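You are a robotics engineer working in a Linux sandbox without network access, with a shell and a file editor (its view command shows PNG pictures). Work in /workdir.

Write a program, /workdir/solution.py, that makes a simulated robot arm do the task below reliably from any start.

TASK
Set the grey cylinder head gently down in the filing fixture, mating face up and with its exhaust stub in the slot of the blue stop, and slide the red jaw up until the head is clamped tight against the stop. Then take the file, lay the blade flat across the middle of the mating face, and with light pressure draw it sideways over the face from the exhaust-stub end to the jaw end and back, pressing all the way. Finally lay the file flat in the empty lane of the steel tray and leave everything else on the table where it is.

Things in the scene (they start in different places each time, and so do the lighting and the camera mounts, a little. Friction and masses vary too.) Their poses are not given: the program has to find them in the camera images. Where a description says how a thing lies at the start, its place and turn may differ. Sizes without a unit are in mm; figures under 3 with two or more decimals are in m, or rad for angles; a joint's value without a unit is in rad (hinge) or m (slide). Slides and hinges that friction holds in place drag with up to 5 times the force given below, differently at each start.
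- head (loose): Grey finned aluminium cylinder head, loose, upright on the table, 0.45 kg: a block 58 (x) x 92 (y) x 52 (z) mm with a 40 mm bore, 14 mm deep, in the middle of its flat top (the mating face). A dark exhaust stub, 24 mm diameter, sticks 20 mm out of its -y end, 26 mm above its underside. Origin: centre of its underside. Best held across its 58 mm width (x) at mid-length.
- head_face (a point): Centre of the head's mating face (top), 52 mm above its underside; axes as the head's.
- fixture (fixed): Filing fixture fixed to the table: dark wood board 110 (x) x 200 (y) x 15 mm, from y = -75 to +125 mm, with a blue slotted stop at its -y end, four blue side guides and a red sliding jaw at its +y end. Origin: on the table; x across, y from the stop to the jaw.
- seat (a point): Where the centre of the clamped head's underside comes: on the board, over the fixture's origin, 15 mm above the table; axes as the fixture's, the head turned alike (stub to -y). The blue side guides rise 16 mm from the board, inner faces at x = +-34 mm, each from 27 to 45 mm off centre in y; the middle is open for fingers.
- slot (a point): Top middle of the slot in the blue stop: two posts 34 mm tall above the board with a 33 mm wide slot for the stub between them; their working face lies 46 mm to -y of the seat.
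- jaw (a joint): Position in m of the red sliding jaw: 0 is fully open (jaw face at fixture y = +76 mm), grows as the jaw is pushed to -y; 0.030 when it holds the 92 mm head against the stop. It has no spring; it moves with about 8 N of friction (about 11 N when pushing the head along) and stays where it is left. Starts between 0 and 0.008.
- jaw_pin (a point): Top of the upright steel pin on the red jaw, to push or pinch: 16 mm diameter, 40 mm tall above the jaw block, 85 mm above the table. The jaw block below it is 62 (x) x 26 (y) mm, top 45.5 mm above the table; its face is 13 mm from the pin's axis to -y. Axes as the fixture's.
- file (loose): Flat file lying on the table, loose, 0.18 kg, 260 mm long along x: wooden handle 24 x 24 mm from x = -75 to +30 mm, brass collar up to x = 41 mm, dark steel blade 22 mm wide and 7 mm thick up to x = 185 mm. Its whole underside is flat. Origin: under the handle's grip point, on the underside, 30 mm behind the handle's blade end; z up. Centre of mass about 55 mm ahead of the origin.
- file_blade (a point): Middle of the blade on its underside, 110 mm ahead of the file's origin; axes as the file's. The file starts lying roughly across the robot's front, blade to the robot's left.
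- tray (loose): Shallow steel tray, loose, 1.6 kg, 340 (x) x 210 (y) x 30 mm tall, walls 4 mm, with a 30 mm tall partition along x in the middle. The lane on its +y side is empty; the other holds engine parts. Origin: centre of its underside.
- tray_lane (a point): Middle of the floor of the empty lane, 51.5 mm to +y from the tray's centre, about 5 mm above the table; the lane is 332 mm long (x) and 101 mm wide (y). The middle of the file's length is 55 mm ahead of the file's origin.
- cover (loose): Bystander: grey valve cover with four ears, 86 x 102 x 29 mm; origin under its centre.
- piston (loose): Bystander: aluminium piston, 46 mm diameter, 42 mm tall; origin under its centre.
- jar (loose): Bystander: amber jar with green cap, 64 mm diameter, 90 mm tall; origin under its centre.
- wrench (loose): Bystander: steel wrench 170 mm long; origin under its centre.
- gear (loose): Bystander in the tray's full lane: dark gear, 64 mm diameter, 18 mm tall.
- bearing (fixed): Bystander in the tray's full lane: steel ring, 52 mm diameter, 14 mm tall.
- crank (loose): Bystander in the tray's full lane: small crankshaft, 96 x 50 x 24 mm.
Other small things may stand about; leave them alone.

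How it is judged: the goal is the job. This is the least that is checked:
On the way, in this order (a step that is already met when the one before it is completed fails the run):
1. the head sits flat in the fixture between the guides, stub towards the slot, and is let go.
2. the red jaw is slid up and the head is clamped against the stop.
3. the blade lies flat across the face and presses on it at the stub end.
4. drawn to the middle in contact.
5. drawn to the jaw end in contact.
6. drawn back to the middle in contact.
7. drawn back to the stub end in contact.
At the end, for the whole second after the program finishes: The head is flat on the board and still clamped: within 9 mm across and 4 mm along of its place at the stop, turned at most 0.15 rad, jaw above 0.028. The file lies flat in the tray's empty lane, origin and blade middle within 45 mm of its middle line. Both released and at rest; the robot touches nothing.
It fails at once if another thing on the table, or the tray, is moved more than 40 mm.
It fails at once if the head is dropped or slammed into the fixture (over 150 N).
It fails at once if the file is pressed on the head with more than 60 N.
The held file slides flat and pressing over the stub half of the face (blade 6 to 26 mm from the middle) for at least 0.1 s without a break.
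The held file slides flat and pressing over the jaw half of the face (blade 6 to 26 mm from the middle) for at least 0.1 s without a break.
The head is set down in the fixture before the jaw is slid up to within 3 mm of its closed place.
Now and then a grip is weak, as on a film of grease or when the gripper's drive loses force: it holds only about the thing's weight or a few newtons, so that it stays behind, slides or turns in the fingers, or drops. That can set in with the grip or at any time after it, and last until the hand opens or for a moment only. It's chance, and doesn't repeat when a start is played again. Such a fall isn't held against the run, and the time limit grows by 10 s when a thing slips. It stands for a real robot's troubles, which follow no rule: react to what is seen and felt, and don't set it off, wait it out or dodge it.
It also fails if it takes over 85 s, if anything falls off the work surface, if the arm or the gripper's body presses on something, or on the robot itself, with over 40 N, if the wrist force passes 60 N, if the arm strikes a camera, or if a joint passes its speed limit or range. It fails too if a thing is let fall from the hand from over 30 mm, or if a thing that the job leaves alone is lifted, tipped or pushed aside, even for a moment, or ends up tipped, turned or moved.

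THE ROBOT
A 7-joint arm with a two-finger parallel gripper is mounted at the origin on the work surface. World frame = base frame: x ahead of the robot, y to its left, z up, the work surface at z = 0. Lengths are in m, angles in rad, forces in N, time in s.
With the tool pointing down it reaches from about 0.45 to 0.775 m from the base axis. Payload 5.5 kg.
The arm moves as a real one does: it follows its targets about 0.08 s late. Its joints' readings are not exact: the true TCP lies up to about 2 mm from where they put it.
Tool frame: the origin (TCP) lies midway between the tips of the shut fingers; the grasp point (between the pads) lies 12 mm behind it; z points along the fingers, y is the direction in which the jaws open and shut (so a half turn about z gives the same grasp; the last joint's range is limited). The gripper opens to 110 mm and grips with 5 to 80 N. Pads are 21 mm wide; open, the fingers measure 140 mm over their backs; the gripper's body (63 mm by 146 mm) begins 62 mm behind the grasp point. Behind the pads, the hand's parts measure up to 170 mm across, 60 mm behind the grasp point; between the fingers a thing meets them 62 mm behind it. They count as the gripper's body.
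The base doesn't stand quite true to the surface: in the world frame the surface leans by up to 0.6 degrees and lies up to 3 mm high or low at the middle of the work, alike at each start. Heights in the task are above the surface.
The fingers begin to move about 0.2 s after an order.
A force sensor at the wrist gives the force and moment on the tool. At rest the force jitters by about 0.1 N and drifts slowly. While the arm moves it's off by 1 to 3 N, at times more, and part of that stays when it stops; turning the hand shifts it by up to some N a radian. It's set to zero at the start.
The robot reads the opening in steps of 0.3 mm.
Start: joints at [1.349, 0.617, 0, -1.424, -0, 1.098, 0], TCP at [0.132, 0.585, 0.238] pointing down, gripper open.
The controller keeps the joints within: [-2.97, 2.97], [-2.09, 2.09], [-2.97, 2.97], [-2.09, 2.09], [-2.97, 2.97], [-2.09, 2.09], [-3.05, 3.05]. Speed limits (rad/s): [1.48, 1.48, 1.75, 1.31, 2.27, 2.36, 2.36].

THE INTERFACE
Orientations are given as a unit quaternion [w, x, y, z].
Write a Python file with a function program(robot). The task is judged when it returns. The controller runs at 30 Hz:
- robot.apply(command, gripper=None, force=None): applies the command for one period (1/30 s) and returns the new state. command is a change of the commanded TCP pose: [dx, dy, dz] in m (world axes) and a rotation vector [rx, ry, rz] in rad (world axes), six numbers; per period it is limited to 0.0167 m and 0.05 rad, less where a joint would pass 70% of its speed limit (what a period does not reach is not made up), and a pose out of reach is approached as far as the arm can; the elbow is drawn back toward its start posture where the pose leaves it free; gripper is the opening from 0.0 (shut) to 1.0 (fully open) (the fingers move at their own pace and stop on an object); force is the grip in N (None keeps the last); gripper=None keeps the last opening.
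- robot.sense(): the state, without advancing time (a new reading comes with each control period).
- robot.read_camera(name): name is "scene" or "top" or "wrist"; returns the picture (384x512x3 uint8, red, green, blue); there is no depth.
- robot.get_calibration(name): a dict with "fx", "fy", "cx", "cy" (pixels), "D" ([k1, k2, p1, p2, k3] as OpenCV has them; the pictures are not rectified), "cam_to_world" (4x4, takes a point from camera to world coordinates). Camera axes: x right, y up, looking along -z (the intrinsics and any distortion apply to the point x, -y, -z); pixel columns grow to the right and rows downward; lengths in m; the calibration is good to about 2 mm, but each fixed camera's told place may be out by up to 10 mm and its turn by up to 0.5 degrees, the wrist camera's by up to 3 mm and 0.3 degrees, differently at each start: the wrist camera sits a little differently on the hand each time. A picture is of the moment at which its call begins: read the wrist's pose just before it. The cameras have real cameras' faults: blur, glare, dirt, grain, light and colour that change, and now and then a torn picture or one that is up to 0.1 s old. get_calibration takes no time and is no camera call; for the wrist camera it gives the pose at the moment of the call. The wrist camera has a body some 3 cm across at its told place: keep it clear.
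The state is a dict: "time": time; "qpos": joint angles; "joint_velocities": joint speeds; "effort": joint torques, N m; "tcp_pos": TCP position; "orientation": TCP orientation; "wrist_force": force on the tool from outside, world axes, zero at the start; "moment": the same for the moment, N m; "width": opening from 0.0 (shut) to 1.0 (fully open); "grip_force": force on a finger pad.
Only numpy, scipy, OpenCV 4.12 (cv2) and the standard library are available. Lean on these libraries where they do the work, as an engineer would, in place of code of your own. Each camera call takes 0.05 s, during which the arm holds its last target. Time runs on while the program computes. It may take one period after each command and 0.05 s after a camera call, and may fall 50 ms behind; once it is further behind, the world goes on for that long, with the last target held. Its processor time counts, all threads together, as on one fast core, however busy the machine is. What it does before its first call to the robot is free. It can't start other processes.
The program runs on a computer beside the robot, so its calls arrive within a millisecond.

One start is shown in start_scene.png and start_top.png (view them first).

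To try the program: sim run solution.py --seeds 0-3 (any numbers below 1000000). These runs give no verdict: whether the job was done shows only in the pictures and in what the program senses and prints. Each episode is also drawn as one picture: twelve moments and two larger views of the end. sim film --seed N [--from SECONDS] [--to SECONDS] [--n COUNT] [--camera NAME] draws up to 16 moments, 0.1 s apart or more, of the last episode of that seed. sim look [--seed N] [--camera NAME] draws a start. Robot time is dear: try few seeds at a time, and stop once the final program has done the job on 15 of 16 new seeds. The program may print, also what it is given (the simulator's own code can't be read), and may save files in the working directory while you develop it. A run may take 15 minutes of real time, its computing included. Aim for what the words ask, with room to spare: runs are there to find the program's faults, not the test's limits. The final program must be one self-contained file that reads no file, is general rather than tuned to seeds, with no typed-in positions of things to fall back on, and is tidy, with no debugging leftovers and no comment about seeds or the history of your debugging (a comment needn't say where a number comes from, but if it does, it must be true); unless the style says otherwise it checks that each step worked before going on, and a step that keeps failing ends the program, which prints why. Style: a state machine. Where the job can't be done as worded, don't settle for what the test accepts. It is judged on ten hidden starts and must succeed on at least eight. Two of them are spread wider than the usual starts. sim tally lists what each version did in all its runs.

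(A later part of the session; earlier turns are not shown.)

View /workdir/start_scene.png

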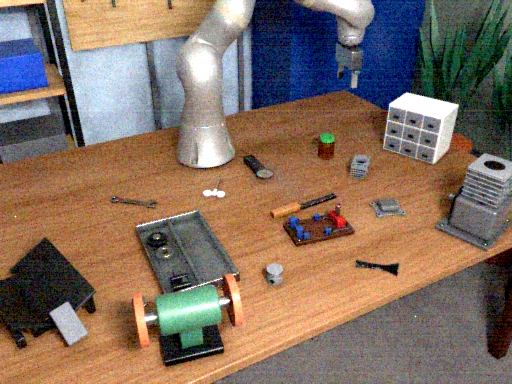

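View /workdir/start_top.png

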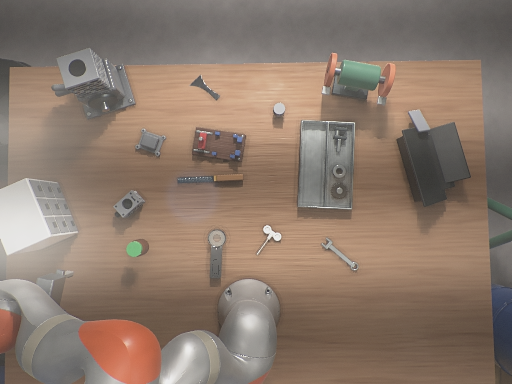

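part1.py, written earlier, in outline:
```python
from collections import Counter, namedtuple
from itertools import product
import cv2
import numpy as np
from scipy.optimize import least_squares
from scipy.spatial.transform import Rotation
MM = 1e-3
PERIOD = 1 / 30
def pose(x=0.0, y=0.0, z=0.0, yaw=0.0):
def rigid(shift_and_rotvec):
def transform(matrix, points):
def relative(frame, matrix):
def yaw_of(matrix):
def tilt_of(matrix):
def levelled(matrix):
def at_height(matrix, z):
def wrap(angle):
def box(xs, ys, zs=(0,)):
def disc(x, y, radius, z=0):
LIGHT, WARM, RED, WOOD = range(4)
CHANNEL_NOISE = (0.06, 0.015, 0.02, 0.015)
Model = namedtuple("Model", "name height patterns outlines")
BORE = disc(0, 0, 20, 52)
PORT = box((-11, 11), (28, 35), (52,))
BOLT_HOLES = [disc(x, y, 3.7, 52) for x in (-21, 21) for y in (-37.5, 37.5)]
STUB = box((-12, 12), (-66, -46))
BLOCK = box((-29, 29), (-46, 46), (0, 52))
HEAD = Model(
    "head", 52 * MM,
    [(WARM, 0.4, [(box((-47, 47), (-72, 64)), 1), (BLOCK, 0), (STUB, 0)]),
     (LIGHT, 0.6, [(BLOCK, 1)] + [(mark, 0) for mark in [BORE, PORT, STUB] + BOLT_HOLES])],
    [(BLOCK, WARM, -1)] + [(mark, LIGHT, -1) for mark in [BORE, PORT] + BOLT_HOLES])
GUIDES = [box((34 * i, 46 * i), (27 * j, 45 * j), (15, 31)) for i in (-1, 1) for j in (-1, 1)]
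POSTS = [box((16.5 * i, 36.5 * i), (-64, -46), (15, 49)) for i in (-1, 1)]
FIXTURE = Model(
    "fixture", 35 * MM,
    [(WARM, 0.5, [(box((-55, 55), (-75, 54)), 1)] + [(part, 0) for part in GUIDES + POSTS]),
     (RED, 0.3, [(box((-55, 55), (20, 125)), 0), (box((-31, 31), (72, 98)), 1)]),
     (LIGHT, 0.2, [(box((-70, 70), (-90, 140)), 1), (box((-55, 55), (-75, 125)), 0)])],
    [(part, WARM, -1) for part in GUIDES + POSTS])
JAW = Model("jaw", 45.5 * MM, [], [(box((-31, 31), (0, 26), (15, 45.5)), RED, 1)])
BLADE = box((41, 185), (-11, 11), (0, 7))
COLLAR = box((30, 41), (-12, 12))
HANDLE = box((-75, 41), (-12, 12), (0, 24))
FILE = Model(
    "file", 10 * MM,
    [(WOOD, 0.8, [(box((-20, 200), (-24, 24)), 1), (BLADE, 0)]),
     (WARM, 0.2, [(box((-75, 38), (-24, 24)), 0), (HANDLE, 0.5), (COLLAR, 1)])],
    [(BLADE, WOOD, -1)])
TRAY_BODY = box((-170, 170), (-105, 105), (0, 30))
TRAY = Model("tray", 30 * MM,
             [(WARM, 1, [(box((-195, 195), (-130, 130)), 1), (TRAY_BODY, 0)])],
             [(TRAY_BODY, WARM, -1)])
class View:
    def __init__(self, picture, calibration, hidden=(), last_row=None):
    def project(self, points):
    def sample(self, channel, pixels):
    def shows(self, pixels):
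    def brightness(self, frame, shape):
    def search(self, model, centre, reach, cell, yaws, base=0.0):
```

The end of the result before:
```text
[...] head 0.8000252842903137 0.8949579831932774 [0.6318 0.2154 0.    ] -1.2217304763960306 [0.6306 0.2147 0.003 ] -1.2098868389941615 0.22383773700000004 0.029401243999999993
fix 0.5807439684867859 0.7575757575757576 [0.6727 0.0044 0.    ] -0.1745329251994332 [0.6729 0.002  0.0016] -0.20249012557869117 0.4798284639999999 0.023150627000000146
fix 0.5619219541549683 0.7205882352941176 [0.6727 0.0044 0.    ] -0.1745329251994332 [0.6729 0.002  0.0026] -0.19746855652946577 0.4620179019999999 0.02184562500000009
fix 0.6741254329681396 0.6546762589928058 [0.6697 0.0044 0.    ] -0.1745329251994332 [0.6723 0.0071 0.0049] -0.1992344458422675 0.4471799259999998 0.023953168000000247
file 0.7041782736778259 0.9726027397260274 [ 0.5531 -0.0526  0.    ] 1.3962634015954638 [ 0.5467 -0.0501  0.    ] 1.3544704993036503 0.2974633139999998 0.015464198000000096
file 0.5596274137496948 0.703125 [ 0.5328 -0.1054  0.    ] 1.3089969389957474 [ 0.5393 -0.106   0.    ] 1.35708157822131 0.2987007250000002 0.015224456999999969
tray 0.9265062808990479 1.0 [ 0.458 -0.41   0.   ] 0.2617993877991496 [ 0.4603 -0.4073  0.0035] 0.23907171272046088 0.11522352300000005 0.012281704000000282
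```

```bash
cd /workdir; cat > part2.py <<'E'
# --------------------------------------------------------------------------------------- arm

class StepFailed(Exception):
    """A step did not work; `resume` is the state that tries again."""

    def __init__(self, reason, resume=None):
        super().__init__(reason)
        self.resume = resume


class Slipped(StepFailed):
    """The thing in the hand moved or fell out."""


class Arm:
    """Moves the hand frame: origin at the TCP, z up, x toward the wrist camera, y along the jaws."""

    FULL_OPENING = 110 * MM
    TOOL_TO_HAND = np.diag([-1.0, 1, -1, 1])
    TURN_SPEED = 1.35
    BODY_ROW = 315  # the gripper's body fills the wrist picture from here down

    def __init__(self, robot):
        self.robot = robot
        self.state = robot.sense()
        self.target = self.hand
        self.held_width = None

    @property
    def hand(self):
        tool = np.eye(4)
        tool[:3, :3] = Rotation.from_quat(self.state["orientation"], scalar_first=True).as_matrix()
        tool[:3, 3] = self.state["tcp_pos"]
        return tool @ self.TOOL_TO_HAND

    @property
    def width(self):
        return self.state["width"] * self.FULL_OPENING

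    @property
    def wrench(self):
        return np.r_[self.state["wrist_force"], self.state["moment"]]

    def step(self, target, **gripper):
        turn = Rotation.from_matrix(target[:3, :3] @ self.target[:3, :3].T).as_rotvec()
        self.state = self.robot.apply(np.r_[target[:3, 3] - self.target[:3, 3], turn], **gripper)
        self.target = target
        if self.held_width is not None and self.width < self.held_width - 6 * MM:
            self.held_width = None
            raise Slipped("it fell out of the hand")

    def shift(self, offset):
        self.step(pose(*offset) @ self.target)

    def wait(self, periods):
        """Hold still and return the mean wrench."""
        readings = []
        for _ in range(periods):
            self.step(self.target)
            readings.append(self.wrench)
        return np.mean(readings, axis=0)

    def settle(self):
        self.wait(4)
        for _ in range(15):
            if abs(self.state["joint_velocities"]).max() < 0.015:
                return
            self.wait(1)

    @staticmethod
    def twist(hand):
        """The hand's yaw from straight outward, which is about what the last joint turns."""
        return wrap(yaw_of(hand) - np.arctan2(hand[1, 3], hand[0, 3]))

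    def glide(self, goal, speed=0.35):
        """A smooth straight move that turns the hand the way round its last joint allows."""
        start = self.target
        shift = goal[:3, 3] - start[:3, 3]
        swing = np.arctan2(goal[1, 3], goal[0, 3]) - np.arctan2(start[1, 3], start[0, 3])
        turn = self.twist(goal) - self.twist(start) + swing
        lean = Rotation.from_matrix(relative(pose(yaw=turn) @ start, goal)[:3, :3]).as_rotvec()
        distance = np.linalg.norm(shift)
        duration = max(1.5 * distance / speed, np.sqrt(6 * distance / 1.5), 0.1,
                       1.5 * max(abs(turn), abs(turn - swing)) / self.TURN_SPEED)
        for u in np.linspace(0, 1, int(duration / PERIOD) + 2)[1:]:
            share = u * u * (3 - 2 * u)
            target = pose(yaw=share * turn) @ start @ rigid([0, 0, 0, *(share * lean)])
            target[:3, 3] = start[:3, 3] + share * shift
            self.step(target)

    def move(self, goal, speed=0.35):
        """Glide through free space, come to rest and make up what the controller left out."""
        for _ in range(3):
            self.glide(goal, speed)
            self.settle()
            error = relative(goal, self.hand)
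            if np.linalg.norm(error[:3, 3]) < 1 * MM and abs(yaw_of(error)) < 0.005:
                return
            self.target = self.hand

    def rise(self, z, speed=0.35):
        if self.target[2, 3] < z:
            self.glide(at_height(self.target, z), speed)

    def descend(self, lowest, force, speed):
        """Go down until the hand is pushed up by `force`; False if it reaches `lowest` first."""
        free = self.wait(3)
        while self.target[2, 3] > lowest:
            self.shift([0, 0, -speed * PERIOD])
            if self.wrench[2] - free[2] > force:
                self.step(at_height(self.target, self.hand[2, 3]))
                return True
        return False

    def set_fingers(self, width, force=40):
        self.held_width = None
        self.step(self.target, gripper=width / self.FULL_OPENING, force=force)

    def await_fingers(self):
        self.wait(8)
        for _ in range(60):
            before = self.width
            self.wait(3)
            if abs(self.width - before) < 0.4 * MM:
                return

    def picture(self, camera):
        return np.median([self.robot.read_camera(camera) for _ in range(3)], axis=0)

    def top_view(self):
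        return View(self.picture("top"), self.robot.get_calibration("top"))

    def wrist_view(self, hidden=()):
        inner = self.width / 2 / MM - 1
        fingers = [transform(self.hand, box((-13, 13), (side * inner, side * (inner + 24)), (-2, 70)))
                   for side in (-1, 1)]
        return View(self.picture("wrist"), self.robot.get_calibration("wrist"),
                    fingers + list(hidden), self.BODY_ROW)


E
cat > exp.py <<'E'
def program(robot):
    np.set_printoptions(precision=4,suppress=True,linewidth=200)
    arm=Arm(robot); v=arm.top_view(); y=all_round(90)
    fx,_=v.search(FIXTURE,(.55,0),(.3,.6),.006,all_round(36))
    hd,_=v.search(HEAD,(.55,0),(.3,.6),.005,all_round(24))
    fl,_=v.search(FILE,(.55,0),(.3,.6),.005,y[abs(y-1.57)<1.2])
    Q=np.pi/2
    arm.move(at_height(fx@pose(0,-.02,0,Q),.14)); v=arm.wrist_view()
    fx,s=v.search(FIXTURE,fx[:2,3],(.06,.06),.003,yaw_of(fx)+np.linspace(-.2,.2,9)); fx,q=v.fit(FIXTURE,fx,[.01,.01,.004,0,0,.1]); print(s,q,fx[:3,3],yaw_of(fx))
    jaw,q=v.fit(JAW,fx@pose(0,.072),[0,.01,0,0,0,0],(10,4,2)); print('jaw',q,relative(fx,jaw)[1,3])
    g=min((hd@pose(yaw=a) for a in (Q,-Q)),key=lambda h:abs(arm.twist(h)))
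    arm.set_fingers(.08)
    arm.move(at_height(g@pose(-.03),.15)); v=arm.wrist_view()
    hd,s=v.search(HEAD,hd[:2,3],(.04,.04),.003,all_round(48)); hd,q=v.fit(HEAD,hd,[.01,.01,.004,0,0,.1]); print(s,q,hd[:3,3],yaw_of(hd))
    g=min((hd@pose(0,0,.022,a) for a in (Q,-Q)),key=lambda h:abs(arm.twist(h)))
    arm.glide(at_height(g,.08)); arm.move(g,.15); w0=arm.wait(4); arm.set_fingers(0,50); arm.await_fingers(); print('grip',arm.width,arm.wait(4)-w0,arm.state['time'])
    arm.move(pose(0,0,.02)@g); print('lift',arm.wait(4)-w0)
    v=arm.wrist_view(); h2,q=v.fit(HEAD,arm.hand@relative(g,hd),[.01,.01,.004,.05,0,.02],(10,6,3,2)); inh=relative(arm.hand,h2); print(q,inh,relative(g,hd))
    arm.rise(.125); goal=fx@pose(0,.008,.015)@np.linalg.inv(relative(g,hd))
    arm.glide(at_height(goal,.125)); arm.move(pose(0,0,.03)@goal)
    v=arm.wrist_view(); h2,q=v.fit(HEAD,arm.hand@inh,[.01,.01,.004,.05,0,.02]); print(q,relative(arm.hand,h2))
    print('T descend',arm.state['time']); print(arm.descend(goal[2,3]-.01,4,.02),arm.hand[2,3]-goal[2,3]); arm.wait(5)
    arm.set_fingers(.075); arm.await_fingers(); arm.rise(.12)
    arm.move(at_height(fx@pose(0,.0,0,Q),.15)); v=arm.wrist_view(); h2,q=v.fit(HEAD,fx@pose(0,.008,.015),[.01,.01,.004,.05,.05,.05]); print(q,relative(fx,h2))
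    arm.set_fingers(0); p=jaw@pose(0,.013+.008+.0105+.008,.066,Q)
    arm.glide(at_height(p,.15)); arm.move(p); w0=arm.wait(4); d=-fx[:3,1]; print('T push',arm.state['time'])
    for i in range(200):
        arm.shift(d*PERIOD*(.02 if i<50 else .008))
        if (w0-arm.wrench)[:3]@d>48: break
    print('end',relative(fx,arm.hand)[:3,3],relative(fx,arm.target)[:3,3],arm.state['time'])
    arm.glide(pose(*(-d*.012))@arm.target); arm.rise(.15); arm.set_fingers(.11)
    arm.move(at_height(fx@pose(0,.0,0,Q),.15)); arm.await_fingers();v=arm.wrist_view(); h2,q=v.fit(HEAD,fx@pose(0,0,.015),[.01,.01,.004,.05,.05,.05]); print(q,relative(fx,h2))
    jaw,q=v.fit(JAW,fx@pose(0,.046),[0,.01,0,0,0,0],(10,4,2)); print('jaw',q,relative(fx,jaw)[1,3])
    arm.move(at_height(fl@pose(.08),.18)); v=arm.wrist_view(); arm.set_fingers(.038)
    fl,s=v.search(FILE,transform(fl,[.06,0,0])[:2],(.05,.05),.003,yaw_of(fl)+np.linspace(-.2,.2,11),fx[2,3]); fl,q=v.fit(FILE,fl,[.01,.01,0,0,0,.1]); print(s,q,fl[:3,3],yaw_of(fl))
    arm.glide(fl@pose(.015,0,.05)); arm.move(fl@pose(.015,0,.012)); print('T descend',arm.state['time']); print(arm.descend(-.012,3,.015),arm.hand[2,3])
    arm.move(pose(0,0,.002)@arm.target); g=arm.hand; w0=arm.wait(4)
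    arm.set_fingers(0,80); arm.await_fingers(); print('grip',arm.width,arm.wait(4)-w0,arm.state['time'])
    inh=relative(g,at_height(fl,g[2,3]-.002))
    def chk():
        v=arm.wrist_view(); f2,q=v.fit(FILE,arm.hand@inh,[.005,.005,.004,0,.1,.03]); r=relative(arm.hand,f2); print('inhand',q,r[:3,3],Rotation.from_matrix(r[:3,:3]).as_rotvec())
    chk(); arm.move(pose(0,0,.02)@g); print('lift',arm.wait(4)-w0); chk()
    arm.rise(.11); goal=h2@pose(-.095,0,.054); goal=levelled(goal)
    arm.glide(at_height(goal,.11)); arm.move(pose(0,0,.01)@goal); chk(); w0=arm.wait(6); print('T press',arm.state['time'])
    print(arm.descend(goal[2,3]-.012,5,.006),arm.hand[2,3]-goal[2,3]); arm.wait(10); chk()
    c=arm.target
    for yy in (-.032,.032,-.032): arm.glide(c@pose(0,yy),.05); arm.wait(5)
    chk(); arm.move(pose(0,0,.02)@arm.target); chk()
E
cat > rec.py <<'E'

import pickle as _pk, time as _t
_program=program
class _Rec:
    def __init__(s,r): s.r=r; s.log=[]; s.pics=[]
    def sense(s): return s.r.sense()
    def apply(s,c,**k):
        st=s.r.apply(c,**k); s.log.append((np.array(c),k,st)); return st
    def get_calibration(s,n): return s.r.get_calibration(n)
    def read_camera(s,n): return s.r.read_camera(n)
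_fits=[]
_fit=View.fit; _init=View.__init__
def _i(self,p,*a,**k): _init(self,p,*a,**k); self.rec=dict(pic=p.astype('u1'),args=a,kw=k,fits=[],t=_R.r.sense()['time'],state=_R.r.sense()); _fits.append(self.rec)
def _f(self,m,g,*a,**k):
    T,q=_fit(self,m,g,*a,**k); self.rec['fits'].append((m.name,g,T,q,a)); return T,q
View.fit=_f; View.__init__=_i
def program(robot):
    global _R
    _R=_Rec(robot); name=f'd/r_{_t.time():.2f}.pkl'; print(name)
    try: _program(_R)
    finally: _pk.dump((_R.log,_fits),open(name,'wb'))
E
cat > show.py <<'E'
import sys,pickle,glob
from part1 import *
f=sys.argv[1] if len(sys.argv)>1 else sorted(glob.glob('d/r_*'))[-1]
log,views=pickle.load(open(f,'rb'))
M={m.name:m for m in (HEAD,FIXTURE,JAW,FILE,TRAY)}
ims=[]
for r in views:
    v=View(r['pic'],*r['args'],**r['kw']); im=r['pic'][...,::-1].copy()
    im[cv2.morphologyEx(v.clear,cv2.MORPH_GRADIENT,np.ones((2,2)))>0]=(255,0,255)
    for n,g,T,q,a in r['fits']:
        for s,_,_ in M[n].outlines: cv2.polylines(im,[cv2.convexHull((v.project(transform(T,s))*8).astype('i4'))],True,(0,255,0),1,cv2.LINE_AA,3)
    cv2.putText(im,f"{r['t']:.1f} "+' '.join(f'{x[0]} {x[3]:.2f}' for x in r['fits']),(3,375),0,.5,(255,255,255),1); ims.append(im)
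ims=ims[:24]
while len(ims)%4: ims.append(im*0)
cv2.imwrite('m.png',np.vstack([np.hstack(ims[i:i+4]) for i in range(0,len(ims),4)]))
t=np.array([s['time'] for _,_,s in log])
def plot(Y,lo,hi,name,t0,t1,W=1900,H=240):
    im=np.full((H,W,3),255,'u1')
    for x in range(int(t0),int(t1)+1):
        X=int((x-t0)/(t1-t0)*W); cv2.line(im,(X,0),(X,H),(225,)*3); cv2.putText(im,str(x),(X,H-3),0,.35,(0,0,0))
    for y in np.linspace(lo,hi,7):
        X=int((hi-y)/(hi-lo)*H); cv2.line(im,(0,X),(W,X),(225,)*3); cv2.putText(im,f'{y:.3g}',(0,X),0,.4,(0,0,0))
    for y,c in zip(Y.T,[(0,0,255),(0,160,0),(255,0,0)]): cv2.polylines(im,[np.c_[(t-t0)/(t1-t0)*W,(hi-y)/(hi-lo)*H].astype('i4')],False,c,1,cv2.LINE_AA)
    cv2.putText(im,name,(60,14),0,.5,(0,0,0)); return im
t0,t1=(float(sys.argv[2]),float(sys.argv[3])) if len(sys.argv)>3 else (0,t[-1])
k=(t>=t0)&(t<=t1); g=lambda n:np.array([s[n] for _,_,s in log]).reshape(len(t),-1)
P=[]
for n,Y in (('F',g('wrist_force')),('M',g('moment')),('z',g('tcp_pos')[:,2:]*1e3),('xy',(g('tcp_pos')[:,:2]-g('tcp_pos')[k][0,:2])*1e3),('width,grip',np.c_[g('width')*110,g('grip_force')])): P.append(plot(Y,Y[k].min(),Y[k].max()+1e-6,n,t0,t1))
cv2.imwrite('p.png',np.vstack(P))
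E
cat part1.py part2.py exp.py rec.py > dev.py; sim run dev.py --seeds 0; python3 show.py
```

View /workdir/m.png

View /workdir/p.png

```text
seed 0: ran (42.13 s, 0.62 s of it while the program computed)
  peaks (forces smoothed over 0.04 s; joint_speed as a share of its limit): {'wrist_N': 49.62, 'joint_speed': 0.61}
  printed:
    d/r_1799217516.69.pkl
    0.6074535846710205 0.6857142857142857 [0.6733 0.0023 0.0024] -0.20395764601247396
    jaw 0.4647887323943662 0.0709390873485929
    0.8113139271736145 0.8828451882845189 [0.6304 0.2144 0.0028] -1.2099651151889224
    grip 0.05769773755656109 [-0.0167  0.0095  0.0089  0.0748  0.0351 -0.0004] 9.9167
    lift [-0.0142 -0.1412 -5.3498  0.0004  0.0047 -0.    ]
    0.7611111111111111 [[-0.0038  1.      0.0017  0.0001]
     [-1.     -0.0038 -0.     -0.0012]
     [ 0.     -0.0017  1.     -0.0233]
     [ 0.      0.      0.      1.    ]] [[ 0.     1.     0.    -0.   ]
     [-1.     0.     0.    -0.   ]
     [ 0.     0.     1.    -0.022]
     [ 0.     0.     0.     1.   ]]
    0.7237569060773481 [[ 0.0031  1.      0.007   0.0001]
     [-1.      0.0031 -0.     -0.0012]
     [-0.     -0.007   1.     -0.0231]
     [ 0.      0.      0.      1.    ]]
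    T descend 14.2
    True 0.00041895152543108827
    0.71900826446281 [[ 1.     -0.0035 -0.0086  0.0009]
     [ 0.0034  1.     -0.0048  0.0087]
     [ 0.0086  0.0048  1.      0.0146]
     [ 0.      0.      0.      1.    ]]
    T push 19.525
    end [0.0001 0.0783 0.0663] [0.     0.0736 0.066 ] 21.625
    0.5643153526970954 [[ 0.9998 -0.0017 -0.0197  0.0018]
     [ 0.0023  0.9994  0.0352 -0.0025]
     [ 0.0196 -0.0352  0.9992  0.0124]
     [ 0.      0.      0.      1.    ]]
    jaw 0.6612903225806451 0.04615869703442593
    0.726247251033783 0.9859154929577465 [ 0.5496 -0.0521  0.0024] 1.3525271722227
    T descend 26.0583
    True 0.0009557685914165347
    grip 0.02351809954751131 [0.0441 0.1035 0.8631 0.0055 0.0201 0.0252] 28.0917
    inhand 0.9767441860465116 [-0.0145 -0.0009 -0.0005] [ 0.0001 -0.0353 -0.0011]
    lift [-0.0779  0.4283 -1.7594 -0.0494  0.0187  0.0048]
    inhand 0.8444444444444444 [-0.015  -0.0015 -0.0019] [ 0.0001 -0.0322  0.0015]
    inhand 0.7045454545454546 [-0.0148 -0.001  -0.0018] [ 0.0001 -0.0528 -0.0026]
    T press 32.775
    True 0.0021583848191441407
    inhand 0.7111111111111111 [-0.013  -0.0008 -0.0103] [ 0.0001 -0.2296 -0.0055]
    inhand 0.7272727272727273 [-0.0147 -0.0008 -0.0016] [ 0.0001 -0.0532 -0.0065]
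    inhand 0.7777777777777778 [-0.0153 -0.0009 -0.0012] [ 0.0001 -0.0258 -0.0062]
seed 0 drawn, picture: /workdir/pics/film_3_0.png
1 run
```

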